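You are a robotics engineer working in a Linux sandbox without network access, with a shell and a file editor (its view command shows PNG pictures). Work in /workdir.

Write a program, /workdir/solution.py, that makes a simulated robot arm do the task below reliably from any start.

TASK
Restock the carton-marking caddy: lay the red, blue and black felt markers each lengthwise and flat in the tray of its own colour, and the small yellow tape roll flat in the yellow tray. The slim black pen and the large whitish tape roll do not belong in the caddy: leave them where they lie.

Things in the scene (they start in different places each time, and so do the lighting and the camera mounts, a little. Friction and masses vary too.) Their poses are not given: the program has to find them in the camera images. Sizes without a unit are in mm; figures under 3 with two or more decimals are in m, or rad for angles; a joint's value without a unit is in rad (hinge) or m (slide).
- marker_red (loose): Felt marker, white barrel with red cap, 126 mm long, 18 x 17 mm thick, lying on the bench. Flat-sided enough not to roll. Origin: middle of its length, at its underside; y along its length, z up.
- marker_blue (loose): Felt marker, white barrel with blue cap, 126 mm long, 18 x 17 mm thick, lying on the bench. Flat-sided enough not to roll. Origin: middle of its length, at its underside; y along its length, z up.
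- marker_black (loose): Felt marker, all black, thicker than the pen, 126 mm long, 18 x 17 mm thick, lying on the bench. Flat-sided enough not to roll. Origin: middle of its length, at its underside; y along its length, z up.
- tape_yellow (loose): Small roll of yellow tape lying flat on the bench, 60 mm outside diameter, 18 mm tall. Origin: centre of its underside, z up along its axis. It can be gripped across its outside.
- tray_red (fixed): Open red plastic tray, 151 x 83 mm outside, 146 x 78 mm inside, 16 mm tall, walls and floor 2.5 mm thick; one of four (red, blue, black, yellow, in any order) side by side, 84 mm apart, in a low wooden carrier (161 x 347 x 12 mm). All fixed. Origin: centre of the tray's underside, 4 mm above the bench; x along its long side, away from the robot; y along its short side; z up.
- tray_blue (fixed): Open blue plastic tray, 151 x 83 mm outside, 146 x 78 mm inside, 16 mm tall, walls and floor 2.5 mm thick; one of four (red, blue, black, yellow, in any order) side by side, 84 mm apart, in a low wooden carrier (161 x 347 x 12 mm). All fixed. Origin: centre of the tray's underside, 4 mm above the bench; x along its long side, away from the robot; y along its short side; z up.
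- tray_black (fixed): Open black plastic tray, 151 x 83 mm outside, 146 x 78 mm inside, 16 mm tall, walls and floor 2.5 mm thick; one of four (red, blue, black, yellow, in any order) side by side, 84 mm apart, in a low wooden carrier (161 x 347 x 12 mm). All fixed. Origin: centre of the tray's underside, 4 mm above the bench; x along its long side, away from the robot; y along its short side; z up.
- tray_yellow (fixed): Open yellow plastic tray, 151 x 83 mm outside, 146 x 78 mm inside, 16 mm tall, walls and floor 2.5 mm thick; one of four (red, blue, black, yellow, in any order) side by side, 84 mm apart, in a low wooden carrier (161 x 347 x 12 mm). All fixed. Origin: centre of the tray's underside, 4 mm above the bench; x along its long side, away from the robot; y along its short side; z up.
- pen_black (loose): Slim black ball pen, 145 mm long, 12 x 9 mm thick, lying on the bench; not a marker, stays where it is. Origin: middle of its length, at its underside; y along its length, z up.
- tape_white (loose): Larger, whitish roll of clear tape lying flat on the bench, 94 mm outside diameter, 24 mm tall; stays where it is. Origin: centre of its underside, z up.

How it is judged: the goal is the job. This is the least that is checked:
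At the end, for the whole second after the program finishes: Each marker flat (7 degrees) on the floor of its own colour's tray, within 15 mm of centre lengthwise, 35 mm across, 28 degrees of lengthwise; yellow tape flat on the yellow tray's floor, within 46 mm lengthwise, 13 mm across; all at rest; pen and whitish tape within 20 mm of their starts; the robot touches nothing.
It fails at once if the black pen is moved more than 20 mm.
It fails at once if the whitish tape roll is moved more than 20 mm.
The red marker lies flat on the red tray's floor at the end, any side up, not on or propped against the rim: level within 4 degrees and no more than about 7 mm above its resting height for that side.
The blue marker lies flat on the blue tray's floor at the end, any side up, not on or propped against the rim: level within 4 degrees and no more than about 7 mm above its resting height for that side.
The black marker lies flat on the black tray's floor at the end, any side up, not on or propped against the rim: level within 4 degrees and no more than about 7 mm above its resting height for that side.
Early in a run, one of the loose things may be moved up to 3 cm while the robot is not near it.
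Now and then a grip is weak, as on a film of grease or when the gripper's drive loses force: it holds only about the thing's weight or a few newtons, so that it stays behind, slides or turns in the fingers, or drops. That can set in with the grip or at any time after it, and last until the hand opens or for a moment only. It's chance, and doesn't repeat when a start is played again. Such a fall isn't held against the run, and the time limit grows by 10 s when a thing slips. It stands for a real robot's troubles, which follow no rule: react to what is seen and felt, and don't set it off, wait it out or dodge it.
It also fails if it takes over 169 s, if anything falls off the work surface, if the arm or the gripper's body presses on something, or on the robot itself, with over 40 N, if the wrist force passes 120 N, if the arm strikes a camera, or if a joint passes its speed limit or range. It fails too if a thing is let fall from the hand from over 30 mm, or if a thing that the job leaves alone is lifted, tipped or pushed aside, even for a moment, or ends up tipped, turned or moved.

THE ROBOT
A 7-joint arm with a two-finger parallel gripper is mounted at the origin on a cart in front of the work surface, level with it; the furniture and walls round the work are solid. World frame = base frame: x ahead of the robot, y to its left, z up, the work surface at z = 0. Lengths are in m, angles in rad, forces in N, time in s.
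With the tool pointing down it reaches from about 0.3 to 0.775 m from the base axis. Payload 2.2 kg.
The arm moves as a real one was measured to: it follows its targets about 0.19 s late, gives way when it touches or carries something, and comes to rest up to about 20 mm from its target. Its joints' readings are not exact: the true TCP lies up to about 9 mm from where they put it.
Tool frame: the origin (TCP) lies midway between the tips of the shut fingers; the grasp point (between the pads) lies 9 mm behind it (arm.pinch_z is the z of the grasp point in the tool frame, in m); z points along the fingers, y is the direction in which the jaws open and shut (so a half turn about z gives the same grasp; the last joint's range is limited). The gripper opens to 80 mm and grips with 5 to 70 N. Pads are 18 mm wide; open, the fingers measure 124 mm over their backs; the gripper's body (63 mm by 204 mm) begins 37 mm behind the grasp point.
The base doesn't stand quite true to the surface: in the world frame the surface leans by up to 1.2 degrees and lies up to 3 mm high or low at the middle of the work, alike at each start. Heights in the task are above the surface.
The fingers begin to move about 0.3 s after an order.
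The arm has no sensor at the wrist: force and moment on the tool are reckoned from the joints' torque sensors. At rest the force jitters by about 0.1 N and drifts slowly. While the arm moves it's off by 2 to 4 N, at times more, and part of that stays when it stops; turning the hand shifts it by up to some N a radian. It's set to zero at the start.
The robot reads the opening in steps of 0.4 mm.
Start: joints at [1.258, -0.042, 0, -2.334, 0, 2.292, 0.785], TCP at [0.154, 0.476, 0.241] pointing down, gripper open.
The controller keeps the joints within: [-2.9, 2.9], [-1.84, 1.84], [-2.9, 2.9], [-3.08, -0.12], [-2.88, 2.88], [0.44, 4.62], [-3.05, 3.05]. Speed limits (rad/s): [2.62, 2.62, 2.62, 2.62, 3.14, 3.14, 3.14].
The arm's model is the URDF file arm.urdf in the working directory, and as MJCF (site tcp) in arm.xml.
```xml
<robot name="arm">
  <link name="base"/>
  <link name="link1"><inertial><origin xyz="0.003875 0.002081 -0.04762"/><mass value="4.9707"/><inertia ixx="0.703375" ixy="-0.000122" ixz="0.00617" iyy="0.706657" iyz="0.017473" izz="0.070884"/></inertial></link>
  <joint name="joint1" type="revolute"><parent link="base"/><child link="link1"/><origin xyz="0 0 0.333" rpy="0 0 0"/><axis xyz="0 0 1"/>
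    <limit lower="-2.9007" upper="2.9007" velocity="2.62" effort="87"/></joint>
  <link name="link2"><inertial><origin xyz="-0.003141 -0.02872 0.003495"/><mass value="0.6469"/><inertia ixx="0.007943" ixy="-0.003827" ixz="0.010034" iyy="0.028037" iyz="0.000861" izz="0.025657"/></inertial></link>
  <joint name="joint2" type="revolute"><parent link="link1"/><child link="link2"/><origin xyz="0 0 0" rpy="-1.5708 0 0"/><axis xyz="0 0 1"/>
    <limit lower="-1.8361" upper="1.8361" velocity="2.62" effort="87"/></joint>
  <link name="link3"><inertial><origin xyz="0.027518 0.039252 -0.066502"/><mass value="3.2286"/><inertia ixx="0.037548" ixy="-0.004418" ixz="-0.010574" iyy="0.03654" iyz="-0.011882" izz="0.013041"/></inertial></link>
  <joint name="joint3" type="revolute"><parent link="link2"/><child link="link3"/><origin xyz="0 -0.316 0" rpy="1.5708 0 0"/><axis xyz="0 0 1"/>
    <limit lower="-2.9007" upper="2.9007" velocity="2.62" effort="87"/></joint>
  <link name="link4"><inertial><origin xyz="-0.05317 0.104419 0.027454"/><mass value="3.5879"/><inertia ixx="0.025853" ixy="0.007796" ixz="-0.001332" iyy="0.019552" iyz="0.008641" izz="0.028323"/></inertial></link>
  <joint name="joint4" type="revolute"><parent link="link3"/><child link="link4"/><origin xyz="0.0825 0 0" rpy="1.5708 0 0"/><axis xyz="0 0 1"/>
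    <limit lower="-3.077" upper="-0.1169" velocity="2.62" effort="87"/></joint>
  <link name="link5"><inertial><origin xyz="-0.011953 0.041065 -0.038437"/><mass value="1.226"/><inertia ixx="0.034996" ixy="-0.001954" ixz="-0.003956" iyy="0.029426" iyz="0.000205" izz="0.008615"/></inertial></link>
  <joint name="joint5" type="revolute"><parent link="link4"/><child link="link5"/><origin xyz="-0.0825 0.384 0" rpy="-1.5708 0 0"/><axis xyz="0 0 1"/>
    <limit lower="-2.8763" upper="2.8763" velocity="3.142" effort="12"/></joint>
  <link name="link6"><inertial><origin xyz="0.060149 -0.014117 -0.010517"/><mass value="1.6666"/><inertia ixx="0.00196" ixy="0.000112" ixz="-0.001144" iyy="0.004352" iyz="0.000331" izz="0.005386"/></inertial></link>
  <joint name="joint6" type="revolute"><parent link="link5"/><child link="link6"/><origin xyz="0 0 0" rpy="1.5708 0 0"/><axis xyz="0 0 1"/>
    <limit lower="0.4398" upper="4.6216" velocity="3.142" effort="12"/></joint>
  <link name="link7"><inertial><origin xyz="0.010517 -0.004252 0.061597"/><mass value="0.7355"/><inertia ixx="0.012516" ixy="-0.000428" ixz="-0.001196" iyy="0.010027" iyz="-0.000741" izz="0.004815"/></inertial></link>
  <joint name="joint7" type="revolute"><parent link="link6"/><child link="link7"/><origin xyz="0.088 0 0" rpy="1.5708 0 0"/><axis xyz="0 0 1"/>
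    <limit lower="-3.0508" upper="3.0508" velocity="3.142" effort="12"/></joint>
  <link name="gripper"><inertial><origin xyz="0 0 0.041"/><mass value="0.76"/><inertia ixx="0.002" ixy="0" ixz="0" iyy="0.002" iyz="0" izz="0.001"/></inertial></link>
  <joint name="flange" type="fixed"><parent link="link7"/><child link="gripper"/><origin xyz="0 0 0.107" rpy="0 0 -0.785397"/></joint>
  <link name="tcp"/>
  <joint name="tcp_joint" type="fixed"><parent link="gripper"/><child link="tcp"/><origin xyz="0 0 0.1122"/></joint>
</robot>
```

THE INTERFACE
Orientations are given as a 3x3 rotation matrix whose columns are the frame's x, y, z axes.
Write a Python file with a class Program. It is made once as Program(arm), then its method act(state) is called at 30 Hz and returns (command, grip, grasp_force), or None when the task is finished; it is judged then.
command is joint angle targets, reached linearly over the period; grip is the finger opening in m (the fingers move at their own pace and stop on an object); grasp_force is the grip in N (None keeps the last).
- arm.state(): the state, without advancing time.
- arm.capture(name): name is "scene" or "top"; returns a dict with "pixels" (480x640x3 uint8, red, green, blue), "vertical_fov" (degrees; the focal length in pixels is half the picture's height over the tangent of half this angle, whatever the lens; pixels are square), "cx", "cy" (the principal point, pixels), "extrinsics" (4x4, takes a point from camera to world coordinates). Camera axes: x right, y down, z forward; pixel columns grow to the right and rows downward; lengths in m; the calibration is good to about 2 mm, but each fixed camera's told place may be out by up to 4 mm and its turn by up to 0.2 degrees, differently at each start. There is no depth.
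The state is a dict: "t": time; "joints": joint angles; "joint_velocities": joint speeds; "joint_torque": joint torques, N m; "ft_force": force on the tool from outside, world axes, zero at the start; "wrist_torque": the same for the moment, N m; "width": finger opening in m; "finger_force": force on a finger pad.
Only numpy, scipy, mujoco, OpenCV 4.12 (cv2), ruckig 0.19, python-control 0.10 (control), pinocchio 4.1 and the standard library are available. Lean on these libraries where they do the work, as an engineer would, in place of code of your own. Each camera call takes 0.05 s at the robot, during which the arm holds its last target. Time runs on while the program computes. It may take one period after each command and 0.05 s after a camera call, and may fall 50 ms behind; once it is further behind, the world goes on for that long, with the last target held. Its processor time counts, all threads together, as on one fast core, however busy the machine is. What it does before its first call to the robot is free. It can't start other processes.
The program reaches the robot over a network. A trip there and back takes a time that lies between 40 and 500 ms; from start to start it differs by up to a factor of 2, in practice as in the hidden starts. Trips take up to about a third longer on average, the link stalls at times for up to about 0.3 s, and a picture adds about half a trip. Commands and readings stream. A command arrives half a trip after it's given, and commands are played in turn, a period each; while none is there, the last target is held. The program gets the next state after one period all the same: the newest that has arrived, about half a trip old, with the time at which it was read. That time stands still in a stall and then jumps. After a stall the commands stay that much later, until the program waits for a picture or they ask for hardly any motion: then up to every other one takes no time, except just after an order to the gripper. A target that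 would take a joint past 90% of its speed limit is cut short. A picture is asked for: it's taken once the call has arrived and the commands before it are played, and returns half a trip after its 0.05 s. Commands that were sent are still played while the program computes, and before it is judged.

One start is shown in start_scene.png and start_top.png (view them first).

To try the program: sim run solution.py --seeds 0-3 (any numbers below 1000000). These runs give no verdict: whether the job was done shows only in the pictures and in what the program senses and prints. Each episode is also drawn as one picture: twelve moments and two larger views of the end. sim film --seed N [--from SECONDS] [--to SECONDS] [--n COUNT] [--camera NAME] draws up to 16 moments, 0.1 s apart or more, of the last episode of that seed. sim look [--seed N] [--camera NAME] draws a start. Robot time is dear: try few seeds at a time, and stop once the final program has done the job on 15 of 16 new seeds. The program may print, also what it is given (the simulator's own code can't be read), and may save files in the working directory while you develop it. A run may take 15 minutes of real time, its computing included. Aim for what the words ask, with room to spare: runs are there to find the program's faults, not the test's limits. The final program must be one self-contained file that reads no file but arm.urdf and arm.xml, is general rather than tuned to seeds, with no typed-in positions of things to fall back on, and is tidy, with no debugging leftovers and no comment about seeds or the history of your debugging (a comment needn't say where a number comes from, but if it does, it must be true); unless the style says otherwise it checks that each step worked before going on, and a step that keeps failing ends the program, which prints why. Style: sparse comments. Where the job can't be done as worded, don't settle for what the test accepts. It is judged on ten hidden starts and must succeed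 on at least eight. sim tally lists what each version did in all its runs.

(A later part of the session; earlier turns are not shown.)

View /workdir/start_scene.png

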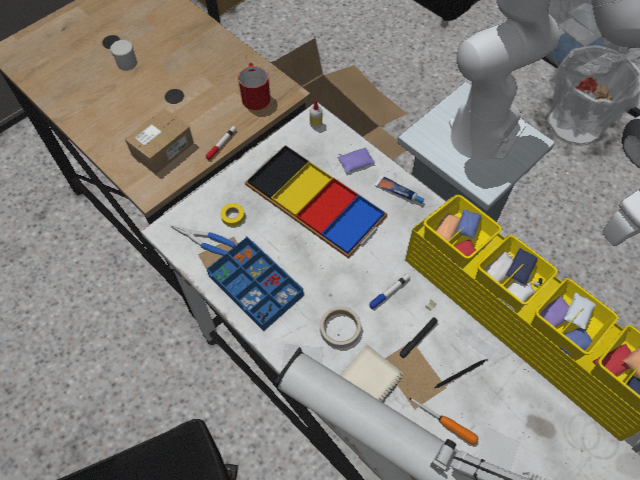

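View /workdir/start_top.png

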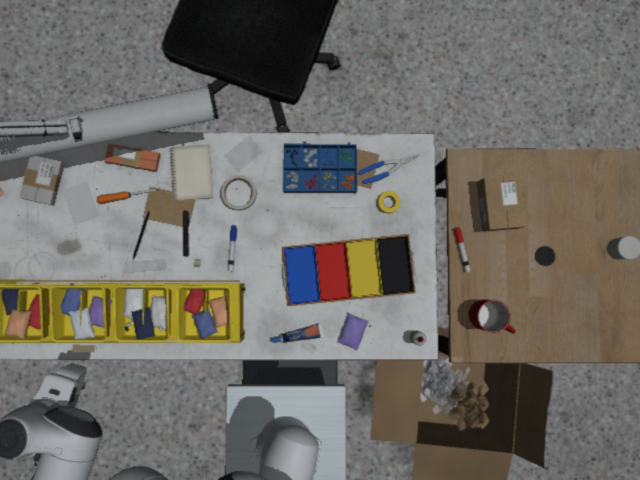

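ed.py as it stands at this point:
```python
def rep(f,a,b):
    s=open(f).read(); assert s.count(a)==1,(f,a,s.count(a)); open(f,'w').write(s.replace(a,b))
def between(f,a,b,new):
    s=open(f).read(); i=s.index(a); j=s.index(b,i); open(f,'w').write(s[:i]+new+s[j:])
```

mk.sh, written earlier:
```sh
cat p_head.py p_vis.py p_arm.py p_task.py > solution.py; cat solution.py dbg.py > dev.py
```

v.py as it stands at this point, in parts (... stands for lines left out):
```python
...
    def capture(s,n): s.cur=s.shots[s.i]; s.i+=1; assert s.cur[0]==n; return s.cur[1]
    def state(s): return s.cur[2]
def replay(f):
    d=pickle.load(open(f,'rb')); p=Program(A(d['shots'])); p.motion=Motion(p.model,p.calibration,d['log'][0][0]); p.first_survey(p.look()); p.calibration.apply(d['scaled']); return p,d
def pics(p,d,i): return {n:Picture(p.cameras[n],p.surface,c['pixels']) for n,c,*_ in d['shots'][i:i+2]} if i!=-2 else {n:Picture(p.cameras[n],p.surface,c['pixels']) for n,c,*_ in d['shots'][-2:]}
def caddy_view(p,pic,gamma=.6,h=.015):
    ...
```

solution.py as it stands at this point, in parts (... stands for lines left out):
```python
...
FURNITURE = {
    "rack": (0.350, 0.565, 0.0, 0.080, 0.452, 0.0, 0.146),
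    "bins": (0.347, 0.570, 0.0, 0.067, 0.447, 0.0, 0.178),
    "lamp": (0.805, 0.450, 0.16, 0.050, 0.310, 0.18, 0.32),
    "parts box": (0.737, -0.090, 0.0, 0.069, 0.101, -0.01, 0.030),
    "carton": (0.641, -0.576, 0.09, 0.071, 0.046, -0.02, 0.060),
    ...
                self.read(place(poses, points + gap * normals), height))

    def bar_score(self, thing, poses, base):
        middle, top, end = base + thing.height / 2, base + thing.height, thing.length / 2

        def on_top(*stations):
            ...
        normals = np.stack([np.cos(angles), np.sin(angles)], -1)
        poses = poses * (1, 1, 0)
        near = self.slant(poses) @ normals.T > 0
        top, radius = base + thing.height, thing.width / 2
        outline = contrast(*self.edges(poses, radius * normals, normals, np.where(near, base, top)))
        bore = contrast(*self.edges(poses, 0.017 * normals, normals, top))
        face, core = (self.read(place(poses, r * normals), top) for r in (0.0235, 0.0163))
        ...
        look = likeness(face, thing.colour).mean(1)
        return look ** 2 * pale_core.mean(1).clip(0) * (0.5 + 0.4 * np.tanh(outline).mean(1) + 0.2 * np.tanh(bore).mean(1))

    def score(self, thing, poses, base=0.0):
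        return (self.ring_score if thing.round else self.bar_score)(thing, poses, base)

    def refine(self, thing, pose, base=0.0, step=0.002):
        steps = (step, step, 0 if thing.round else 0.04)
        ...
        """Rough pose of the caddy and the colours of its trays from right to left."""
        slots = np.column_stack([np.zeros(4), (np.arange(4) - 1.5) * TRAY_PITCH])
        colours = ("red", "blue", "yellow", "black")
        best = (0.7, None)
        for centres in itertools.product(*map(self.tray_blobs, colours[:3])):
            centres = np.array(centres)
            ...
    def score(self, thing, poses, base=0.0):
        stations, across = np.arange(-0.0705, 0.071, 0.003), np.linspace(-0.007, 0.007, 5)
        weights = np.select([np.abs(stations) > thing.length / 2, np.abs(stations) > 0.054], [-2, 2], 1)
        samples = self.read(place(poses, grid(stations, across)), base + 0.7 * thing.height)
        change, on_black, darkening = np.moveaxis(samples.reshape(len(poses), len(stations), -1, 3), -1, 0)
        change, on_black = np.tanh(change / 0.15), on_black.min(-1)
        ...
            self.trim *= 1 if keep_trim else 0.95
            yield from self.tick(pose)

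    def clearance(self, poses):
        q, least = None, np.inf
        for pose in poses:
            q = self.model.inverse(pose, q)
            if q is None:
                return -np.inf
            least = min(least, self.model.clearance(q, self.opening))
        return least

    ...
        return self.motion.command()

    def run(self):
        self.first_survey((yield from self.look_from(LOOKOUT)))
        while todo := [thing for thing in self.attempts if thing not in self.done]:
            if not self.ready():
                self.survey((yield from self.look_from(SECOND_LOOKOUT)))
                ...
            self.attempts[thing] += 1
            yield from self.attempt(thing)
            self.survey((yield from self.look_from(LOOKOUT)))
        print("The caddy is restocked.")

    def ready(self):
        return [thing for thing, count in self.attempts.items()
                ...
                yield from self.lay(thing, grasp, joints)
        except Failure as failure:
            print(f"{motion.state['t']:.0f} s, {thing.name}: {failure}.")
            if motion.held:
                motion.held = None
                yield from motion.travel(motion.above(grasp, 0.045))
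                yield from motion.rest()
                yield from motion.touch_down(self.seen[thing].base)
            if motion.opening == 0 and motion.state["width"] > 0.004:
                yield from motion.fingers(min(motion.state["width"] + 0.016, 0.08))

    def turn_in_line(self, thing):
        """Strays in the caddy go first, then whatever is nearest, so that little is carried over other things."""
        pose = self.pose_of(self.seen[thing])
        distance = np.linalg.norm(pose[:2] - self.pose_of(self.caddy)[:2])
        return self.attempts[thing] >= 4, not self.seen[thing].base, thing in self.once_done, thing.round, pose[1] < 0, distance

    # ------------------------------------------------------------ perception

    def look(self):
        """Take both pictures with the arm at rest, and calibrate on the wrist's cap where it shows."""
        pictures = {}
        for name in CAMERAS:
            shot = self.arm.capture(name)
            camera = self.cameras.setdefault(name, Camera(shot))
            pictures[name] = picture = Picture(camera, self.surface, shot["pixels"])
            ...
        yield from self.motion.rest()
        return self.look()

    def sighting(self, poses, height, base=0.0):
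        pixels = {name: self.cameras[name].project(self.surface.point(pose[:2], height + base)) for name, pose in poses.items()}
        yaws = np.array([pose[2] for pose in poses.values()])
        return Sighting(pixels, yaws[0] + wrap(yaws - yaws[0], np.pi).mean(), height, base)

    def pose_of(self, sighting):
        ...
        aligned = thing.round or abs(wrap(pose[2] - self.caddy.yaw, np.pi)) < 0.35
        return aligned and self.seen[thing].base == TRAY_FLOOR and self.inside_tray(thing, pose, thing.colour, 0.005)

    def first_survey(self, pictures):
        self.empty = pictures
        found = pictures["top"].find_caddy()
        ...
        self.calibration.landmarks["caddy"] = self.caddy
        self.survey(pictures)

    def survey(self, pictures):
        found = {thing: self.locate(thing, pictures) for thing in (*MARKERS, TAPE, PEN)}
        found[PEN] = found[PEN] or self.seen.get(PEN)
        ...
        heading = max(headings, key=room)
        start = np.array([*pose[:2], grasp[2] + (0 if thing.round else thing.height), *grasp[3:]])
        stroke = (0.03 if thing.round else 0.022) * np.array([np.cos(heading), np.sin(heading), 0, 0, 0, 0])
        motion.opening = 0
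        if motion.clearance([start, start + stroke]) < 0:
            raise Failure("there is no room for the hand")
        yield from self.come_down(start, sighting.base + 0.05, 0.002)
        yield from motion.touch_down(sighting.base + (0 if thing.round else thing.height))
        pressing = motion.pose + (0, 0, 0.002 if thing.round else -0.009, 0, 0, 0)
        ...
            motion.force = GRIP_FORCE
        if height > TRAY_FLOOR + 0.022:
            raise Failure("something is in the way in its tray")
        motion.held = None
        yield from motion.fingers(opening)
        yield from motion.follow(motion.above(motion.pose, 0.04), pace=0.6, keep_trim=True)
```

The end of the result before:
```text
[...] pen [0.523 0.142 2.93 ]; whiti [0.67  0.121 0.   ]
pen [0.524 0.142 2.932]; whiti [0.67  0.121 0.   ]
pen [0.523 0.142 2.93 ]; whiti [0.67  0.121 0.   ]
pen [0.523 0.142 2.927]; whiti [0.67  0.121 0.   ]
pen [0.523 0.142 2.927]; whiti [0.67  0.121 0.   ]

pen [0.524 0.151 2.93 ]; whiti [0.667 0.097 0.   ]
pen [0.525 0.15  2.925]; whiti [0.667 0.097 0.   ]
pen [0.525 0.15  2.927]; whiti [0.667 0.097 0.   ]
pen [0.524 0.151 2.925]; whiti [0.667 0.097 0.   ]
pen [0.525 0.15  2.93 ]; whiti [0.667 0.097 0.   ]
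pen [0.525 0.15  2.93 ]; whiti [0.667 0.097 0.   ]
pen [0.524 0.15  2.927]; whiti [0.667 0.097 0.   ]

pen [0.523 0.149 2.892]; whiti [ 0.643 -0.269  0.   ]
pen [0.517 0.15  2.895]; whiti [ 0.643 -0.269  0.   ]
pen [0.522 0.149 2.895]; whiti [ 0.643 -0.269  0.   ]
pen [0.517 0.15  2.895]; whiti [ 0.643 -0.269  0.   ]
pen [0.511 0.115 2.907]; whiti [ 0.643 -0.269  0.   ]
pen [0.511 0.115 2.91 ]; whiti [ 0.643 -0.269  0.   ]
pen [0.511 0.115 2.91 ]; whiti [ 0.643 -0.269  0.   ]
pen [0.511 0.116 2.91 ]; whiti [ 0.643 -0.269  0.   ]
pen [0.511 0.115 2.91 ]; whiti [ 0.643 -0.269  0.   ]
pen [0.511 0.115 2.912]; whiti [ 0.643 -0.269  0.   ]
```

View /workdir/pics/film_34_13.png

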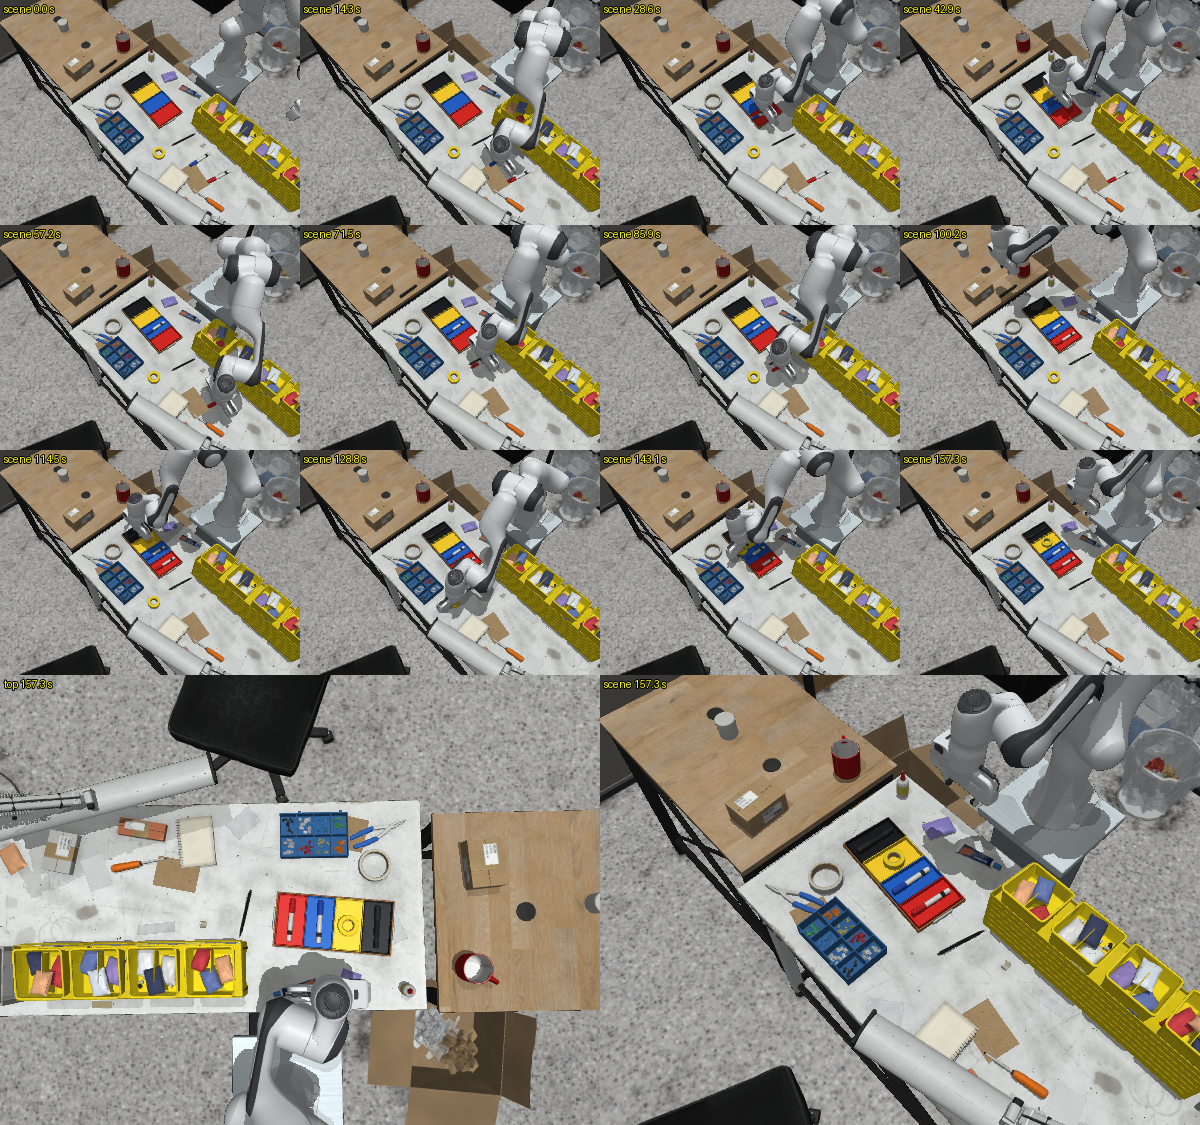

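```bash
cd /workdir; python3 - <<'E'
from ed import *
T='p_task.py'
rep('p_head.py','"lamp": (0.805, 0.450, 0.16, 0.050, 0.310, 0.18, 0.32)','"lamp": (0.797, 0.450, 0.16, 0.050, 0.310, 0.04, 0.32)')
between(T,'            if motion.held:\n','    def turn_in_line','''            motion.held = None
            yield from motion.wait(0.6)
            if motion.opening == 0 and motion.state["width"] > 0.004:
                yield from self.put_back(thing, grasp)

    def put_back(self, thing, grasp):
        motion, base = self.motion, self.seen[thing].base
        if np.linalg.norm(motion.tcp() - grasp[:3]) > 0.015:
            yield from motion.travel(motion.above(grasp, base + 0.04))
            yield from motion.rest()
            yield from motion.touch_down(base)
        yield from motion.fingers(min(motion.state["width"] + 0.016, 0.08))

    def report(self):
        for thing in self.attempts:
            tray = self.tray(thing.colour)
            along, across = 1000 * (self.pose_of(self.seen[thing]) - tray)[:2] @ turn(tray[2])
            print(f"The {thing.name} is in its tray, {along:+.0f} mm along and {across:+.0f} mm across from the middle.")

''')
rep(T,'        print("The caddy is restocked.")\n','        self.report()\n')
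rep(T,'''        motion.opening = 0
        if motion.clearance([start, start + stroke]) < 0:
            raise Failure("there is no room for the hand")
''','''        if motion.clearance([start, start + stroke], 0) < 0:
            raise Failure("there is no room for the hand")
        motion.opening = 0
''')
rep(T,'def clearance(self, poses):','def clearance(self, poses, opening=0.08):')
rep(T,'self.model.clearance(q, self.opening))','self.model.clearance(q, opening))')
rep(T,'''        self.first_survey((yield from self.look_from(LOOKOUT)))
''','''        for lookout in (LOOKOUT, SECOND_LOOKOUT):
            self.empty = yield from self.look_from(lookout)
            if self.locate_caddy(self.empty):
                break
        else:
            raise Failure("the caddy is not in sight")
        self.survey(self.empty)
''')
between(T,'    def first_survey','    def survey(','''    def locate_caddy(self, pictures):
        if found := pictures["top"].find_caddy():
            rough, self.trays = found
            self.caddy = self.sighting({name: view.fit_caddy(rough) for name, view in pictures.items()}, TRAY_RIM)
            self.calibration.landmarks["caddy"] = self.caddy
        return found is not None

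''')
rep('p_vis.py','best = (0.7, None)','best = (0.4, None)')
rep(T,'''    def sighting(self, poses, height, base=0.0):
        pixels = {name: self.cameras[name].project(self.surface.point(pose[:2], height + base)) for name, pose in poses.items()}
''','''    def sighting(self, poses, height):
        pixels = {name: self.cameras[name].project(self.surface.point(pose[:2], height)) for name, pose in poses.items()}
''')
rep(T,'.mean(), height, base)','.mean(), height)')
for f in ('v.py','t5.py'): rep(f,'p.first_survey(p.look())','p.empty=p.look(); p.locate_caddy(p.empty); p.survey(p.empty)')
# the matches are all made at bench level, so drop the unused height argument
s=open('p_vis.py').read()
for a,b in [(', base=0.0',''),(', base)',')'),('base + thing.height','thing.height'),('base + 0.7','0.7'),('np.where(near, base, top)','np.where(near, 0, top)')]: s=s.replace(a,b)
open('p_vis.py','w').write(s)
E
sh mk.sh; grep -n base p_vis.py; python3 -m pyflakes solution.py; awk 'length>120{print FILENAME":"FNR": "length}' p_*.py; cat solution.py | sed -n 85,330p
```

```bash
cd /workdir; cat p_task.py
```

```text
p_arm.py:30: 122
p_arm.py:127: 122
p_arm.py:137: 121
p_task.py:84: 122
p_task.py:207: 126
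p_task.py:248: 121
p_task.py:254: 128
p_task.py:280: 121
p_task.py:349: 124
p_task.py:453: 123
p_vis.py:163: 123


# ---------------------------------------------------------------- vision

class Camera:
    def __init__(self, shot):
        self.focal = shot["pixels"].shape[0] / 2 / np.tan(np.radians(shot["vertical_fov"]) / 2)
        self.centre = np.array([shot["cx"], shot["cy"]])
        self.told = np.array(shot["extrinsics"])
        self.correct(np.zeros(6))

    def correct(self, error):
        self.position = self.told[:3, 3] + error[:3]
        self.rotation = Rotation.from_rotvec(error[3:]).as_matrix() @ self.told[:3, :3]

    def project(self, points):
        local = (points - self.position) @ self.rotation
        return self.focal * local[..., :2] / local[..., 2:] + self.centre

    def ray(self, pixel):
        return self.rotation @ np.append((pixel - self.centre) / self.focal, 1)


class Surface:
    """The work surface, a plane in the world frame."""

    def __init__(self):
        self.plane = np.zeros(3)

    def z(self, xy):
        return self.plane[0] + (xy - (0.5, 0)) @ self.plane[1:]

    def point(self, xy, height):
        return np.concatenate([xy, (self.z(xy) + height)[..., None]], -1)

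    def hit(self, camera, pixel, height):
        ray, origin = camera.ray(pixel), camera.position
        reach = (self.z(origin[:2]) + height - origin[2]) / (ray[2] - ray[:2] @ self.plane[1:])
        return origin[:2] + reach * ray[:2]


def likeness(rgb, colour):
    """0 to 1: how much pixels, scaled so that the bench is 1, look like a colour in light or shade."""
    r, g, b = np.moveaxis(rgb, -1, 0)
    high, low = np.maximum(np.maximum(r, g), b), np.minimum(np.minimum(r, g), b)
    if colour == "red":
        value = ((r - np.maximum(g, b)) / (high + 0.05) - 0.25) / 0.15
    elif colour == "blue":
        value = ((b - np.maximum(r, g)) / (high + 0.05) - 0.12) / 0.15
    elif colour == "yellow":
        value = np.minimum(((np.minimum(r, g) - b) / (high + 0.05) - 0.2) / 0.15, (g / (r + 0.01) - 0.72) / 0.06)
    elif colour == "black":
        value = np.minimum((0.55 - high) / 0.15, (0.12 - (high - low)) / 0.05)
    else:
        value = np.minimum((low - 0.22) / 0.12, (0.45 - (high - low) / (high + 0.05)) / 0.15)
    return np.clip(value, 0, 1)


def contrast(a, b):
    """Colour difference that counts hue above brightness, so that shadows count for less."""
    ratio = np.log((a + 0.04) / (b + 0.04))
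    brightness = ratio.mean(-1)
    return np.sqrt(0.5 * brightness ** 2 + ((ratio - brightness[..., None]) ** 2).sum(-1))


def place(poses, points):
    """Points (n, 2) of a thing's frame in the world, for each of the poses (m, 3): x, y, yaw."""
    cos, sin = np.cos(poses[:, 2:]), np.sin(poses[:, 2:])
    return np.stack([poses[:, :1] + cos * points[:, 0] - sin * points[:, 1],
                     poses[:, 1:2] + sin * points[:, 0] + cos * points[:, 1]], -1)


def climb(score, pose, steps, levels=4):
    """Coarse-to-fine grid search for the best-scoring pose nearby."""
    offsets = grid(*[np.arange(-2, 3) * step if step else [0] for step in steps])
    for level in range(levels):
        poses = pose + offsets / 2 ** level
        scores = score(poses)
        pose = poses[scores.argmax()]
    return pose, scores.max()


class Picture:
    """One camera's picture, in which models of the things are matched."""

    def __init__(self, camera, surface, pixels):
        self.camera, self.surface = camera, surface
        self.image = pixels.astype(np.float32)
        bench = self.read(grid(np.arange(0.45, 0.8, 0.01), np.arange(-0.4, 0.4, 0.01)), 0)
        brightness = bench.min(1)
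        low, high = np.percentile(brightness, [65, 90])
        self.image /= bench[(brightness >= low) & (brightness <= high)].mean(0)

    def sample(self, pixels):
        flat = pixels.reshape(1, -1, 2).astype(np.float32)
        parts = [cv2.remap(self.image, flat[:, i:i + 30000], None, cv2.INTER_LINEAR, borderMode=cv2.BORDER_REPLICATE)
                 for i in range(0, flat.shape[1], 30000)]
        return np.hstack(parts or [np.zeros((1, 0, 3))]).reshape(*pixels.shape[:-1], 3)

    def read(self, xy, height):
        return self.sample(self.camera.project(self.surface.point(xy, height)))

    def slant(self, poses):
        """Horizontal run of the line of sight per unit of height, in each pose's frame."""
        run = (self.camera.position[:2] - poses[:, :2]) / self.camera.position[2]
        cos, sin = np.cos(poses[:, 2]), np.sin(poses[:, 2])
        return np.stack([cos * run[:, 0] + sin * run[:, 1], cos * run[:, 1] - sin * run[:, 0]], -1)

    def edges(self, poses, points, normals, height, gap=0.0025):
        """Colours just inside and just outside of edge points."""
        return (self.read(place(poses, points - gap * normals), height),
                self.read(place(poses, points + gap * normals), height))

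    def bar_score(self, thing, poses):
        middle, top, end = thing.height / 2, thing.height, thing.length / 2

        def on_top(*stations):
            return self.read(place(poses, np.array([(s, 0) for s in stations])), top - 0.002)

        def sides(half_width, *stations):
            points = grid(stations, [-half_width, half_width])
            inner, outer = self.edges(poses, points, np.sign(points) * (0, 1), middle)
            return inner.reshape(len(poses), -1, 2, 3), outer.reshape(len(poses), -1, 2, 3)

        def tips(*stations):
            points = grid(stations, [-0.002, 0.002])
            return self.edges(poses, points, np.sign(points) * (1, 0), middle, 0.003)

        def both(values):
            each = np.tanh(values).mean(1)
            return 0.5 * each.mean(1) + 0.5 * each.min(1)

        if thing.colour == "black":
            def darker(inner, outer):
                return np.maximum(contrast(inner, outer) * np.sign((outer - inner).max(-1)), 0)

            stations = np.linspace(0.012 - end, end - 0.012, 9)
            inner, outer = sides(thing.width / 2 - 0.001, *stations)
            look = likeness(on_top(*stations), "black").mean(1)
            flanks = both(darker(inner, outer))
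            ends = both(darker(*tips(-end, end)).reshape(-1, 2, 2).swapaxes(1, 2))
            return look ** 2 * flanks * (0.2 + 0.9 * ends)
        cap, barrel = on_top(0.026, 0.035, 0.044, 0.053), on_top(-0.028, -0.016, -0.004, 0.006, 0.014, -0.054)
        band, beside = on_top(-0.042, -0.037), on_top(-0.048, -0.031)
        look = likeness(cap, thing.colour).mean(1) * likeness(barrel, "white").mean(1) ** 2
        banded = np.clip(1 - band.max(-1).mean(1) / (beside.max(-1).min(1) + 0.02), 0, 1)
        joint = np.tanh(contrast(on_top(0.016), on_top(0.022)))[:, 0]
        cap_outline = both(contrast(*sides(0.009, 0.027, 0.036, 0.045, 0.054)))
        band_outline = both(contrast(*sides(0.0075, -0.042, -0.037)))
        barrel_outline = both(contrast(*sides(0.0075, -0.054, -0.028, -0.014, 0.0, 0.012)))
        ends = np.tanh(contrast(*tips(-end, end))).mean(1)
        return look * (0.05 + banded) * (cap_outline + barrel_outline + 0.5 * (band_outline + ends + joint)) * 0.6

    def ring_score(self, thing, poses):
        angles = np.arange(24) * np.pi / 12
        normals = np.stack([np.cos(angles), np.sin(angles)], -1)
        poses = poses * (1, 1, 0)
        near = self.slant(poses) @ normals.T > 0
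        top, radius = thing.height, thing.width / 2
        outline = contrast(*self.edges(poses, radius * normals, normals, np.where(near, 0, top)))
        bore = contrast(*self.edges(poses, 0.017 * normals, normals, top))
        face, core = (self.read(place(poses, r * normals), top) for r in (0.0235, 0.0163))
        pale_core = np.tanh((core[..., 2] / (core[..., 0] + 0.02) - face[..., 2] / (face[..., 0] + 0.02)) / 0.08)
        look = likeness(face, thing.colour).mean(1)
        return look ** 2 * pale_core.mean(1).clip(0) * (0.5 + 0.4 * np.tanh(outline).mean(1) + 0.2 * np.tanh(bore).mean(1))

    def score(self, thing, poses):
        return (self.ring_score if thing.round else self.bar_score)(thing, poses)

    def refine(self, thing, pose, step=0.002):
        steps = (step, step, 0 if thing.round else 0.04)
        return climb(lambda poses: self.score(thing, poses), pose, steps)

    def candidates(self, thing, xy, count=4):
        """The best few distinct matches, sought from the points xy that have the thing's colour."""
        top = thing.height
        if thing.round:
            poses = np.column_stack([xy, np.zeros(len(xy))])
            probes = [(turn(k * np.pi / 3) @ (thing.width / 2 - 0.005, 0), thing.colour) for k in range(6)]
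        else:
            xy = xy[likeness(self.read(xy, top), thing.colour) > 0.5]
            plain = thing.colour == "black"
            angles = np.arange(0, np.pi if plain else 2 * np.pi, np.pi / 30)
            poses = np.column_stack([np.repeat(xy, len(angles), 0), np.tile(angles, len(xy))])
            if plain:
                probes = [((s, 0), "black") for s in (0.05, -0.05, 0.025, -0.025)]
            else:
                poses[:, :2] = place(poses, np.array([(-0.04, 0)]))[:, 0]
                probes = [((s, 0), "white") for s in (0.012, -0.024)] + [((s, 0), thing.colour) for s in (0.028, 0.052)]
        for point, colour in probes:
            poses = poses[likeness(self.read(place(poses, np.array([point])), top)[:, 0], colour) > 0.3]
        scores = self.score(thing, poses) if len(poses) else np.zeros(0)
        found = []
        while len(found) < count and scores.any():
            best = poses[scores.argmax()]
            found.append(self.refine(thing, best))
            scores[np.linalg.norm(poses[:, :2] - best[:2], axis=1) < 0.02] = 0
        return found

    def search_near(self, thing, pose, radius, swing=0.0):
        shifts = np.arange(-radius, radius + 1e-6, 0.003)
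        turns = [0] if thing.round else np.arange(-swing, swing + 1e-6, 0.07)
        poses = pose + grid(shifts, shifts, turns)
        return self.refine(thing, poses[self.score(thing, poses).argmax()])

    def find_big_tape(self):
        """Centre of the whitish roll, found by its cardboard core, or None."""
        plan = self.read(PLAN, BIG_TAPE.height / 2)
        warmth = np.log((plan[..., 0] + 0.04) / (plan[..., 2] + 0.04)).astype(np.float32)
        ridge = np.clip(cv2.morphologyEx(warmth, cv2.MORPH_TOPHAT, np.ones((5, 5))), 0, 0.08) / 0.08
        core = cv2.circle(np.zeros((31, 31), np.float32), (15, 15), round(0.039 / CELL), 1)
        inside = cv2.circle(np.zeros((31, 31), np.float32), (15, 15), round(0.027 / CELL), 1, -1)
        votes = cv2.filter2D(ridge, -1, core / core.sum() - inside / inside.sum()) * OPEN_BENCH
        return PLAN.reshape(-1, 2)[votes.argmax()] if votes.max() > 0.4 else None

    def tray_blobs(self, colour):
        """Centres of the tray-sized patches of a colour."""
        mask = (likeness(self.read(PLAN, TRAY_RIM), colour) > 0.5) & OPEN_BENCH
        mask = cv2.morphologyEx(mask.astype(np.uint8), cv2.MORPH_CLOSE, np.ones((3, 3)))
        mask = cv2.morphologyEx(mask, cv2.MORPH_OPEN, np.ones((9, 9)))
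        blobs = []
        for contour in cv2.findContours(mask, cv2.RETR_EXTERNAL, cv2.CHAIN_APPROX_NONE)[0]:
            (column, row), size, _ = cv2.minAreaRect(contour)
            if np.allclose(np.sort(size)[::-1] * CELL, 2 * TRAY_HALF, atol=0.02):
                blobs.append(PLAN[0, 0] + CELL * np.array([row, column]))
        return blobs

    def find_caddy(self):
        """Rough pose of the caddy and the colours of its trays from right to left."""
        slots = np.column_stack([np.zeros(4), (np.arange(4) - 1.5) * TRAY_PITCH])
        colours = ("red", "blue", "yellow", "black")
        best = (0.4, None)
        for centres in itertools.product(*map(self.tray_blobs, colours[:3])):
            centres = np.array(centres)
            row = centres[centres[:, 1].argmax()] - centres[centres[:, 1].argmin()]
            yaw = np.arctan2(-row[0], row[1])
            for order in itertools.permutations(range(4)):
                middles = centres - slots[list(order[:3])] @ turn(yaw).T
                if np.ptp(middles, axis=0).max() > 0.015:
                    continue
                pose = np.append(middles.mean(0), yaw)
                floor = slots[order[3]] + grid(np.linspace(-0.06, 0.06, 7), np.linspace(-0.03, 0.03, 5))
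                dark = likeness(self.read(place(pose[None], floor), TRAY_FLOOR), "black").mean()
                if dark > best[0]:
                    best = (dark, (pose, [colours[order.index(slot)] for slot in range(4)]))
        return best[1]
```

```text
# ---------------------------------------------------------------- motion

LOOKOUT = np.array([0.30, -0.12, 0.22, 0, 0, 0])
SECOND_LOOKOUT = np.array([0.22, 0.33, 0.27, 0.6, 0, 0])
AISLE_X = 0.55
CARRY_HEIGHT, SIGHT_HEIGHT = 0.075, 0.19
GRIP_FORCE, LIGHT_GRIP = 35.0, 6.0
TOUCH_FORCE = 3.0


def trajectory(waypoints, pace=1.0):
    """Hand poses, a period apart, along minimum-jerk legs that overlap at the corners."""
    legs, start, previous = [], 0.0, 0.0
    for step in np.diff(waypoints, axis=0):
        distance, angle = np.linalg.norm(step[:3]), np.abs(step[3:]).max()
        if distance < 1e-4 and angle < 1e-3:
            continue
        duration = max(0.3, 2.0 * np.sqrt(distance), distance / 0.3, angle / 0.9) / pace
        start -= 0.3 * min(duration, previous)
        legs.append((start, duration, step))
        start, previous = start + duration, duration
    times = np.arange(1, int(start / DT) + 2) * DT
    poses = np.tile(waypoints[0], (len(times), 1))
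    for start, duration, step in legs:
        u = np.clip((times - start) / duration, 0, 1)[:, None]
        poses += u ** 3 * (10 - 15 * u + 6 * u ** 2) * step
    return poses


def at_z(pose, z):
    return np.array([*pose[:2], z, *pose[3:]])


class Motion:
    """Moves of the arm and the fingers, written as generators that yield once a period."""

    def __init__(self, model, calibration, state):
        self.model, self.calibration, self.surface, self.state = model, calibration, calibration.surface, state
        position, rotation = model.forward(state["joints"])
        self.pose = np.array([*position, np.arctan2(rotation[1, 0], rotation[0, 0]), 0, 0])
        self.q = model.inverse(self.pose)
        self.trim = np.zeros(2)
        self.opening, self.force = 0.08, GRIP_FORCE
        self.held = None

    def command(self):
        return self.q - self.calibration.joint_offsets, self.opening, self.force

    def tcp(self):
        return self.model.forward(self.state["joints"] + self.calibration.joint_offsets)[0]

    def height(self):
        tcp = self.tcp()
        return tcp[2] - self.surface.z(tcp[:2])

    def above(self, pose, height):
        return at_z(pose, self.surface.z(pose[:2]) + height)

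    def grips(self, thing):
        return -0.005 < self.state["width"] - thing.width < 0.0015

    def tick(self, pose=None, trimming=False):
        """One period. The trim integrates away the horizontal error that joint friction leaves."""
        self.pose = self.pose if pose is None else pose
        if trimming:
            error = np.clip((self.pose[:3] - self.tcp())[:2], -0.008, 0.008)
            self.trim = np.clip(self.trim + 1.3 * DT * error, -0.02, 0.02)
        q = self.model.inverse(self.pose + (*self.trim, 0, 0, 0, 0), self.q)
        if q is None:
            raise Failure("a pose is out of reach")
        self.q = q
        yield
        if self.held and self.state["width"] < 0.6 * self.held.width:
            thing, self.held = self.held, None
            raise Failure(f"the {thing.name} slipped from the fingers")

    def wait(self, seconds):
        for _ in range(round(seconds / DT)):
            yield from self.tick()

    def rest(self):
        yield from self.wait(0.3)
        for _ in range(round(2 / DT)):
            if np.abs(self.state["joint_velocities"]).max() < 0.015 and np.linalg.norm(self.tcp() - self.pose[:3]) < 0.03:
                break
            yield from self.tick()

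    def settle(self, tolerance, timeout):
        for _ in range(round(timeout / DT)):
            if np.abs(self.tcp() - self.pose[:3])[:2].max() < tolerance:
                break
            yield from self.tick(trimming=True)

    def follow(self, *waypoints, pace=1.0, keep_trim=False):
        for pose in trajectory(np.array([self.pose, *waypoints]), pace):
            self.trim *= 1 if keep_trim else 0.95
            yield from self.tick(pose)

    def clearance(self, poses, opening=0.08):
        q, least = None, np.inf
        for pose in poses:
            q = self.model.inverse(pose, q)
            if q is None:
                return -np.inf
            least = min(least, self.model.clearance(q, opening))
        return least

    def travel(self, goal):
        """Rise, cross and come down to the goal by the first route that is clear."""
        start, routes = self.pose, []
        for height in (CARRY_HEIGHT, SIGHT_HEIGHT, 0.26):
            first, last = (at_z(end, max(end[2], self.surface.z(end[:2]) + height)) for end in (start, goal))
            if first[2] > 0.23:
                last[2] = max(last[2], first[2])
            wanted = min(0.025, self.clearance([first]), self.clearance([last])) - 0.003
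            for via in ([], [(last[0], first[1])], [(first[0], last[1])], [(AISLE_X, first[1]), (AISLE_X, last[1])]):
                middle = [np.array([*xy, max(first[2], last[2]), *(first[3:] + last[3:]) / 2]) for xy in via]
                clearance = self.clearance(trajectory(np.array([first, *middle, last]))[::2])
                routes.append((clearance, [first, *middle, last, goal]))
                if clearance > max(wanted, 0.005):
                    yield from self.follow(*routes[-1][1])
                    return
        clearance, route = max(routes, key=lambda option: option[0])
        if clearance < 0:
            raise Failure("no route is clear")
        yield from self.follow(*route)

    def touch_down(self, expected, limit=TOUCH_FORCE, lowest=-np.inf):
        """Lower the hand from rest until it meets something or is down at z = lowest; returns its height."""
        baseline, trail = self.state["ft_force"][2], {}
        while True:
            ordered = self.pose[2] - self.surface.z(self.pose[:2])
            if self.pose[2] < lowest:
                yield from self.rest()
                return self.height()
            if ordered < expected - 0.045:
                raise Failure("nothing was felt where the surface should be")
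            speed = np.clip(1.5 * (ordered - expected), 0.018, 0.04)
            yield from self.tick(self.pose - (0, 0, speed * DT, 0, 0, 0), trimming=True)
            now, force = self.state["t"], self.state["ft_force"][2] - baseline
            trail[now] = height = self.height()
            earlier = [z for t, z in trail.items() if t < now - 0.15]
            stalled = len(earlier) > 15 and earlier[-1] - height < 0.001
            if force > limit + (0 if stalled else 6):
                break
        yield from self.follow(self.above(self.pose, height + 0.004), keep_trim=True)
        return height

    def fingers(self, opening):
        """Order an opening and wait until the fingers are there or have stopped on something."""
        self.opening, start, widths = opening, self.state["width"], {}
        for _ in range(round(2.5 / DT)):
            yield from self.tick()
            widths[self.state["t"]] = width = self.state["width"]
            stopped = width < start - 0.002 and len(widths) > 4 and np.ptp(list(widths.values())[-4:]) < 0.0005
            if abs(width - opening) < 0.002 or stopped:
                break


# ---------------------------------------------------------------- the job

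@dataclass
class Sighting:
    """Where the middle of a thing was seen in each camera; calibration turns that into a position."""
    pixels: dict
    yaw: float
    height: float
    base: float = 0.0


class Program:
    ATTEMPTS = 5

    def __init__(self, arm):
        self.arm, self.model, self.surface = arm, Model(), Surface()
        self.cameras = {}
        self.calibration = Calibration(self.model, self.cameras, self.surface)
        self.motion, self.job = None, self.run()
        self.caddy, self.trays, self.empty = None, [], {}
        self.seen, self.last, self.done, self.once_done = {}, {}, set(), set()
        self.attempts = dict.fromkeys((*MARKERS, TAPE), 0)

    def act(self, state):
        self.motion = self.motion or Motion(self.model, self.calibration, state)
        self.motion.state = state
        try:
            next(self.job)
        except StopIteration:
            return None
        except Failure as failure:
            print(f"Stopped: {failure}.")
            return None
        return self.motion.command()

    def run(self):
        for lookout in (LOOKOUT, SECOND_LOOKOUT):
            self.empty = yield from self.look_from(lookout)
            if self.locate_caddy(self.empty):
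                break
        else:
            raise Failure("the caddy is not in sight")
        self.survey(self.empty)
        while todo := [thing for thing in self.attempts if thing not in self.done]:
            if not self.ready():
                self.survey((yield from self.look_from(SECOND_LOOKOUT)))
                if len(self.done) < len(self.attempts) and not self.ready():
                    raise Failure("; ".join(f"the {thing.name} {'keeps failing' if thing in self.seen else 'is not in sight'}"
                                            for thing in todo if thing not in self.done))
                continue
            thing = min(self.ready(), key=self.turn_in_line)
            self.attempts[thing] += 1
            yield from self.attempt(thing)
            self.survey((yield from self.look_from(LOOKOUT)))
        self.report()

    def ready(self):
        return [thing for thing, count in self.attempts.items()
                if thing in self.seen and thing not in self.done and count < self.ATTEMPTS]

    def attempt(self, thing):
        motion, grasp = self.motion, None
        try:
            grasp, opening, clearance = yield from self.approach(thing)
            if clearance < 0.0015:
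                yield from self.drag_clear(thing, grasp)
            else:
                joints = yield from self.pick(thing, grasp, opening)
                yield from self.lay(thing, grasp, joints)
        except Failure as failure:
            print(f"{motion.state['t']:.0f} s, {thing.name}: {failure}.")
            motion.held = None
            yield from motion.wait(0.6)
            if motion.opening == 0 and motion.state["width"] > 0.004:
                yield from self.put_back(thing, grasp)

    def put_back(self, thing, grasp):
        motion, base = self.motion, self.seen[thing].base
        if np.linalg.norm(motion.tcp() - grasp[:3]) > 0.015:
            yield from motion.travel(motion.above(grasp, base + 0.04))
            yield from motion.rest()
            yield from motion.touch_down(base)
        yield from motion.fingers(min(motion.state["width"] + 0.016, 0.08))

    def report(self):
        for thing in self.attempts:
            tray = self.tray(thing.colour)
            along, across = 1000 * (self.pose_of(self.seen[thing]) - tray)[:2] @ turn(tray[2])
            print(f"The {thing.name} is in its tray, {along:+.0f} mm along and {across:+.0f} mm across from the middle.")

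    def turn_in_line(self, thing):
        """Strays in the caddy go first, then whatever is nearest, so that little is carried over other things."""
        pose = self.pose_of(self.seen[thing])
        distance = np.linalg.norm(pose[:2] - self.pose_of(self.caddy)[:2])
        return self.attempts[thing] >= 4, not self.seen[thing].base, thing in self.once_done, thing.round, pose[1] < 0, distance

    # ------------------------------------------------------------ perception

    def look(self):
        """Take both pictures with the arm at rest, and calibrate on the wrist's cap where it shows."""
        pictures = {}
        for name in CAMERAS:
            shot = self.arm.capture(name)
            camera = self.cameras.setdefault(name, Camera(shot))
            pictures[name] = picture = Picture(camera, self.surface, shot["pixels"])
            q = self.arm.state()["joints"]
            outline = self.model.wrist_cap(q + self.calibration.joint_offsets)
            pixel = camera.project(outline).mean(0)
            if (pixel > 30).all() and (pixel < np.array(shot["pixels"].shape[1::-1]) - 30).all():
                shift, quality = picture.find_disc(outline)
                if quality > 0.55:
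                    self.calibration.caps.append((name, q, pixel + shift))
        return pictures

    def look_from(self, lookout):
        yield from self.motion.travel(lookout)
        yield from self.motion.rest()
        return self.look()

    def sighting(self, poses, height):
        pixels = {name: self.cameras[name].project(self.surface.point(pose[:2], height)) for name, pose in poses.items()}
        yaws = np.array([pose[2] for pose in poses.values()])
        return Sighting(pixels, yaws[0] + wrap(yaws - yaws[0], np.pi).mean(), height)

    def pose_of(self, sighting):
        points = [self.surface.hit(self.cameras[name], pixel, sighting.height + sighting.base)
                  for name, pixel in sighting.pixels.items()]
        return np.append(np.average(points, 0, [2 if name == "top" else 1 for name in sighting.pixels]), sighting.yaw)

    def tray(self, colour):
        caddy = self.pose_of(self.caddy)
        return np.append(caddy[:2] + turn(caddy[2]) @ (0, (self.trays.index(colour) - 1.5) * TRAY_PITCH), caddy[2])

    def in_caddy(self, xy, margin=0.0):
        caddy = self.pose_of(self.caddy)
        return (np.abs((xy - caddy[:2]) @ turn(caddy[2])) < TRAY_HALF + (0, 1.5 * TRAY_PITCH) + margin).all(-1)

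    def inside_tray(self, thing, pose, colour, slack):
        tray = self.tray(colour)
        angle = pose[2] - tray[2]
        extent = (thing.length - thing.width) / 2 * np.abs([np.cos(angle), np.sin(angle)]) + thing.width / 2
        return (np.abs((pose[:2] - tray[:2]) @ turn(tray[2])) + extent < TRAY_HALF - TRAY_WALL + slack).all()

    def stowed(self, thing):
        pose = self.pose_of(self.seen[thing])
        aligned = thing.round or abs(wrap(pose[2] - self.caddy.yaw, np.pi)) < 0.35
        return aligned and self.seen[thing].base == TRAY_FLOOR and self.inside_tray(thing, pose, thing.colour, 0.005)

    def locate_caddy(self, pictures):
        if found := pictures["top"].find_caddy():
            rough, self.trays = found
            self.caddy = self.sighting({name: view.fit_caddy(rough) for name, view in pictures.items()}, TRAY_RIM)
            self.calibration.landmarks["caddy"] = self.caddy
        return found is not None

    def survey(self, pictures):
        found = {thing: self.locate(thing, pictures) for thing in (*MARKERS, TAPE, PEN)}
        found[PEN] = found[PEN] or self.seen.get(PEN)
        self.seen = {thing: sighting for thing, sighting in found.items() if sighting}
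        self.last.update(self.seen)
        self.calibration.landmarks.update({thing: sighting for thing, sighting in found.items()
                                           if sighting and not sighting.base and thing is not PEN})
        self.calibration.solve()
        centre = pictures["top"].find_big_tape()
        if centre is not None:
            self.seen[BIG_TAPE] = self.sighting({"top": np.append(centre, 0)}, BIG_TAPE.height / 2)
        self.done = {thing for thing in (*MARKERS, TAPE) if thing in self.seen and self.stowed(thing)}
        self.once_done |= self.done

    def locate(self, thing, pictures):
        top, scene = (pictures[name] for name in CAMERAS)
        area = OPEN_BENCH & ~self.in_caddy(PLAN, 0.015) if thing is PEN else OPEN_BENCH
        best, best_score = None, MIN_SCORE[thing]
        for pose, score in top.candidates(thing, PLAN[area]):
            elsewhere = thing in self.last and not self.near_last(thing, pose, 0.045)
            if elsewhere and self.attempts.get(thing) and self.empty["top"].refine(thing, pose)[1] > 0.7 * score:
                continue  # a look-alike that was there from the start
            other, other_score = scene.search_near(thing, pose, 0.021)
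            if thing.colour == "black":
                rival = MARKERS[2] if thing is PEN else PEN
                if top.refine(rival, pose)[1] + scene.refine(rival, other)[1] > score + other_score:
                    continue
                if rival is PEN and self.near_last(PEN, pose, 0.012):
                    continue
            if (score + other_score) / 2 > best_score:
                best, best_score = {"top": pose, "scene": other}, (score + other_score) / 2
        if thing is MARKERS[2] and self.attempts[thing] and best_score < 0.3:
            if poses := self.locate_black_on_black(pictures):
                # Too faint to measure its height: unless clear of the walls or stowed before, it may be propped.
                return self.seat(thing, self.sighting(poses, thing.height / 2), TRAY_FLOOR if thing in self.done else 0.015)
        if best is None:
            return None
        sighting = self.sighting(best, thing.height / 2)
        return self.seat(thing, sighting, self.calibration.stereo_height(sighting.pixels) - sighting.height)

    def near_last(self, thing, pose, distance):
        return thing in self.last and np.linalg.norm((pose - self.pose_of(self.last[thing]))[:2]) < distance

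    def seat(self, thing, sighting, measured):
        """Decide from its place and measured underside whether it is on the bench, a tray's floor, or propped up."""
        sighting.base = TRAY_FLOOR
        pose = self.pose_of(sighting)
        slack = 0.003 if measured < TRAY_FLOOR + 0.006 else -0.001
        if measured > TRAY_RIM or not any(self.inside_tray(thing, pose, colour, slack) for colour in self.trays):
            spine = place(pose[None], grid(np.array([-0.5, 0, 0.5]) * (thing.length - thing.width), [0]))[0]
            propped = thing is not PEN and self.in_caddy(spine, thing.width / 2).any() and measured > 0.006
            sighting.base = np.clip(measured, 0.01, 0.025) if propped or self.in_caddy(pose[:2]) else 0.0
        return sighting

    def locate_black_on_black(self, pictures):
        marker, shifts = MARKERS[2], np.arange(-0.048, 0.049, 0.004)
        top, scene = (Change(pictures[name], self.empty[name]) for name in CAMERAS)
        poses = self.tray("black") + grid(shifts[::3], shifts, np.arange(-np.pi / 2, np.pi / 2, np.pi / 40))
        pose, score = top.search_near(marker, poses[top.score(marker, poses).argmax()], 0.012, swing=0.07)
        other, other_score = scene.search_near(marker, pose, 0.009)
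        return {"top": pose, "scene": other} if (score + other_score) / 2 > 0.3 else None

    def resight(self, picture):
        """Catch up with things that were moved since the survey."""
        for thing, sighting in self.seen.items():
            pose = self.pose_of(sighting)
            if thing is BIG_TAPE or sighting.base or np.linalg.norm(pose[:2] - self.motion.pose[:2]) > 0.13:
                continue
            found, score = picture.search_near(thing, pose, 0.036, swing=0.28)
            if score > MIN_SCORE[thing] and np.linalg.norm(found[:2] - pose[:2]) > 0.004:
                self.seen[thing] = self.sighting({"scene": found}, sighting.height)

    # ------------------------------------------------------------ planning

    def stage(self, target):
        """Put the caddy's walls and all loose things but the target into the clearance model."""
        for thing in (*MARKERS, TAPE, PEN, BIG_TAPE):
            if thing in self.seen and thing is not target:
                pose = self.pose_of(self.seen[thing])
                bottom = self.surface.z(pose[:2]) + self.seen[thing].base
                self.model.put(thing.name, pose, (thing.length / 2, thing.width / 2), bottom, bottom + thing.height)
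            else:
                self.model.remove(thing.name)
        caddy = self.pose_of(self.caddy)
        walls = [((0, (i - 2) * TRAY_PITCH), (TRAY_HALF[0], 0.003)) for i in range(5)]
        walls += [((side * (TRAY_HALF[0] + 0.001), 0), (0.004, 2 * TRAY_PITCH)) for side in (-1, 1)]
        for name, (offset, half) in zip(Model.WALLS, walls):
            xy = caddy[:2] + turn(caddy[2]) @ offset
            self.model.put(name, (*xy, caddy[2]), half, self.surface.z(xy), self.surface.z(xy) + TRAY_RIM)

    def choose(self, options, enough):
        """Of options (cost, hand pose, opening, closing stroke), the one with the best clearance for its cost."""
        best, best_value = None, -np.inf
        for cost, pose, opening, stroke in sorted(options, key=lambda option: option[0]):
            if enough - cost <= best_value:
                break
            q = self.model.inverse(pose)
            if q is not None:
                clearance = self.model.clearance(q, opening, stroke, enough)
                if clearance - cost > best_value:
                    best, best_value = (pose, opening, clearance), clearance - cost
        if best is None:
            raise Failure("it is out of reach")
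        return best

    def plan_grasp(self, thing):
        sighting = self.seen[thing]
        pose = self.pose_of(sighting)
        levels = [(0, sighting.base + 0.001)]
        if sighting.base > TRAY_FLOOR:
            levels = [(0, sighting.base - 0.002)] + [(0.003, TRAY_RIM + 0.003)] * int(sighting.base > 0.016)
        options = []
        if thing.round:
            for yaw, pitch, opening in itertools.product(
                    self.caddy.yaw + np.radians(np.arange(-90, 91, 15)), (0, 0.15), (0.08, 0.07)):
                cost = 0.002 * abs(np.cos(yaw - self.caddy.yaw)) + 0.01 * pitch + 0.6 * (0.08 - opening)
                options.append((cost, pose[:2], yaw, pitch, opening, opening - thing.width))
        else:
            yaw = wrap(pose[2], np.pi)
            for along, across, twist, pitch, opening in itertools.product(
                    (0, -0.008, 0.008, -0.016, 0.016), (0, -0.007, 0.007), (0, -0.12, 0.12, -0.24, 0.24),
                    (0, 0.2, -0.12), (0.05, 0.04, 0.03)):
                room = opening / 2 - thing.width / 2 - abs(across) - 0.009 * abs(twist)
                if room > 0.004:
                    cost = 0.35 * abs(along) + 0.016 * abs(twist) + 0.008 * abs(pitch) + 0.4 * (0.016 - room)
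                    stroke = opening - thing.width + 2 * abs(across)
                    options.append((cost, pose[:2] + turn(yaw) @ (along, across), yaw + twist, pitch, opening, stroke))
        return self.choose([(cost + extra, np.array([*xy, self.surface.z(xy) + level, yaw, pitch, 0]), *jaws)
                            for cost, xy, yaw, pitch, *jaws in options for extra, level in levels], 0.02)

    def plan_lay(self, thing, grasp, grasp_joints):
        gripped_at = self.model.forward(grasp_joints + self.calibration.joint_offsets)[0]
        overhang = (self.pose_of(self.seen[thing])[:2] - gripped_at[:2]) @ turn(grasp[3])[:, 0]
        tray = self.tray(thing.colour)
        z = self.surface.z(tray[:2]) + TRAY_FLOOR + 0.001
        yaw = tray[2] + (np.copysign(np.pi / 2, grasp[3] - tray[2]) if thing.round else 0)
        opening = 0.078 if thing.round else 0.030
        options = []
        for across, lean in itertools.product((0,) if thing.round else (0, -0.004, -0.008), (0, -0.06, 0.06, -0.12, 0.12)):
            xy = tray[:2] + turn(tray[2]) @ (0, across) - turn(yaw) @ (overhang, 0)
            tilt = (grasp[4] + lean, 0) if thing.round else (grasp[4], lean)
            options.append((0.3 * abs(across) + 0.02 * abs(lean), np.array([*xy, z, yaw, *tilt]), opening, 0))
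        for name in (*Model.WALLS, *Model.LOOSE):
            self.model.remove(name)
        choice = self.choose(options, 0.025)
        self.stage(thing)
        return choice

    # ------------------------------------------------------------ handling

    def approach(self, thing):
        """Go above the thing, the first time with a fresh look from there, and plan the grasp."""
        self.stage(thing)
        grasp, self.motion.opening, _ = self.plan_grasp(thing)
        if self.attempts[thing] > 1:
            yield from self.motion.travel(self.motion.above(grasp, CARRY_HEIGHT))
        else:
            pictures = yield from self.look_from(self.motion.above(grasp, SIGHT_HEIGHT))
            self.calibration.solve()
            self.resight(pictures["scene"])
        self.stage(thing)
        return self.plan_grasp(thing)

    def come_down(self, pose, height, tolerance):
        motion = self.motion
        yield from motion.follow(at_z(pose, motion.pose[2]), motion.above(pose, height), pace=0.8)
        yield from motion.rest()
        yield from motion.settle(tolerance, 2.5)

    def drag_clear(self, thing, grasp):
        """There is no room for a finger beside the thing: draw it away with the shut fingers."""
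        motion, sighting = self.motion, self.seen[thing]
        pose = self.pose_of(sighting)

        def room(heading):
            hand = np.array([*pose[:2], grasp[2], wrap(heading - np.pi / 2, np.pi), 0, 0])
            step = np.array([np.cos(heading), np.sin(heading), 0, 0, 0, 0])
            joints = [self.model.inverse(hand + distance * step) for distance in (0.008, 0.016, 0.024)]
            return sum(-1 if q is None else self.model.clearance(q, thing.width) for q in joints)

        headings = self.caddy.yaw + np.arange(8) * np.pi / 4 if thing.round else pose[2] + np.array([-0.5, 0.5]) * np.pi
        heading = max(headings, key=room)
        start = np.array([*pose[:2], grasp[2] + (0 if thing.round else thing.height), *grasp[3:]])
        stroke = (0.03 if thing.round else 0.022) * np.array([np.cos(heading), np.sin(heading), 0, 0, 0, 0])
        if motion.clearance([start, start + stroke], 0) < 0:
            raise Failure("there is no room for the hand")
        motion.opening = 0
        yield from self.come_down(start, sighting.base + 0.05, 0.002)
        yield from motion.touch_down(sighting.base + (0 if thing.round else thing.height))
        pressing = motion.pose + (0, 0, 0.002 if thing.round else -0.009, 0, 0, 0)
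        yield from motion.follow(pressing, keep_trim=True)
        yield from motion.follow(pressing + stroke, pace=0.25, keep_trim=True)
        yield from motion.rest()

    def pick(self, thing, grasp, opening):
        """Grasp the thing; returns the joint readings at the grasp."""
        motion, base = self.motion, self.seen[thing].base
        motion.opening, motion.force = opening, GRIP_FORCE
        yield from self.come_down(grasp, base + 0.04, 0.002 if thing.round or base else 0.004)
        height = yield from motion.touch_down(base, lowest=grasp[2] if base > TRAY_FLOOR else -np.inf)
        if height > base + 0.009:
            raise Failure("the fingers came down on top of something")
        if not base:
            self.calibration.touches.append((motion.state["joints"], 0.009 * abs(np.sin(grasp[4]))))
        for _ in range(2):
            yield from motion.fingers(0)
            if not motion.grips(thing):
                raise Failure("the fingers did not close on it")
            if motion.state["finger_force"] > 0.5 * GRIP_FORCE:
                motion.held = thing
                return motion.state["joints"]
            yield from motion.fingers(opening)
        raise Failure("the grip is weak")

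    def lay(self, thing, grasp, grasp_joints):
        motion = self.motion
        goal, opening, _ = self.plan_lay(thing, grasp, grasp_joints)
        if self.done:
            yield from motion.travel(motion.above(goal, CARRY_HEIGHT))
        else:
            yield from self.look_from(motion.above(goal, CARRY_HEIGHT))
            self.calibration.solve()
            goal, opening, _ = self.plan_lay(thing, grasp, grasp_joints)
        yield from self.come_down(goal, 0.045, 0.002)
        height = yield from motion.touch_down(TRAY_FLOOR)
        if height > TRAY_FLOOR + 0.007:
            # It has slid or turned in the fingers; in a light grip the tray's floor pushes it level again.
            motion.force = LIGHT_GRIP
            yield from motion.wait(0.6)
            height = yield from motion.touch_down(TRAY_FLOOR, 2 * TOUCH_FORCE)
            motion.force = GRIP_FORCE
        if height > TRAY_FLOOR + 0.022:
            raise Failure("something is in the way in its tray")
        motion.held = None
        yield from motion.fingers(opening)
        yield from motion.follow(motion.above(motion.pose, 0.04), pace=0.6, keep_trim=True)
```

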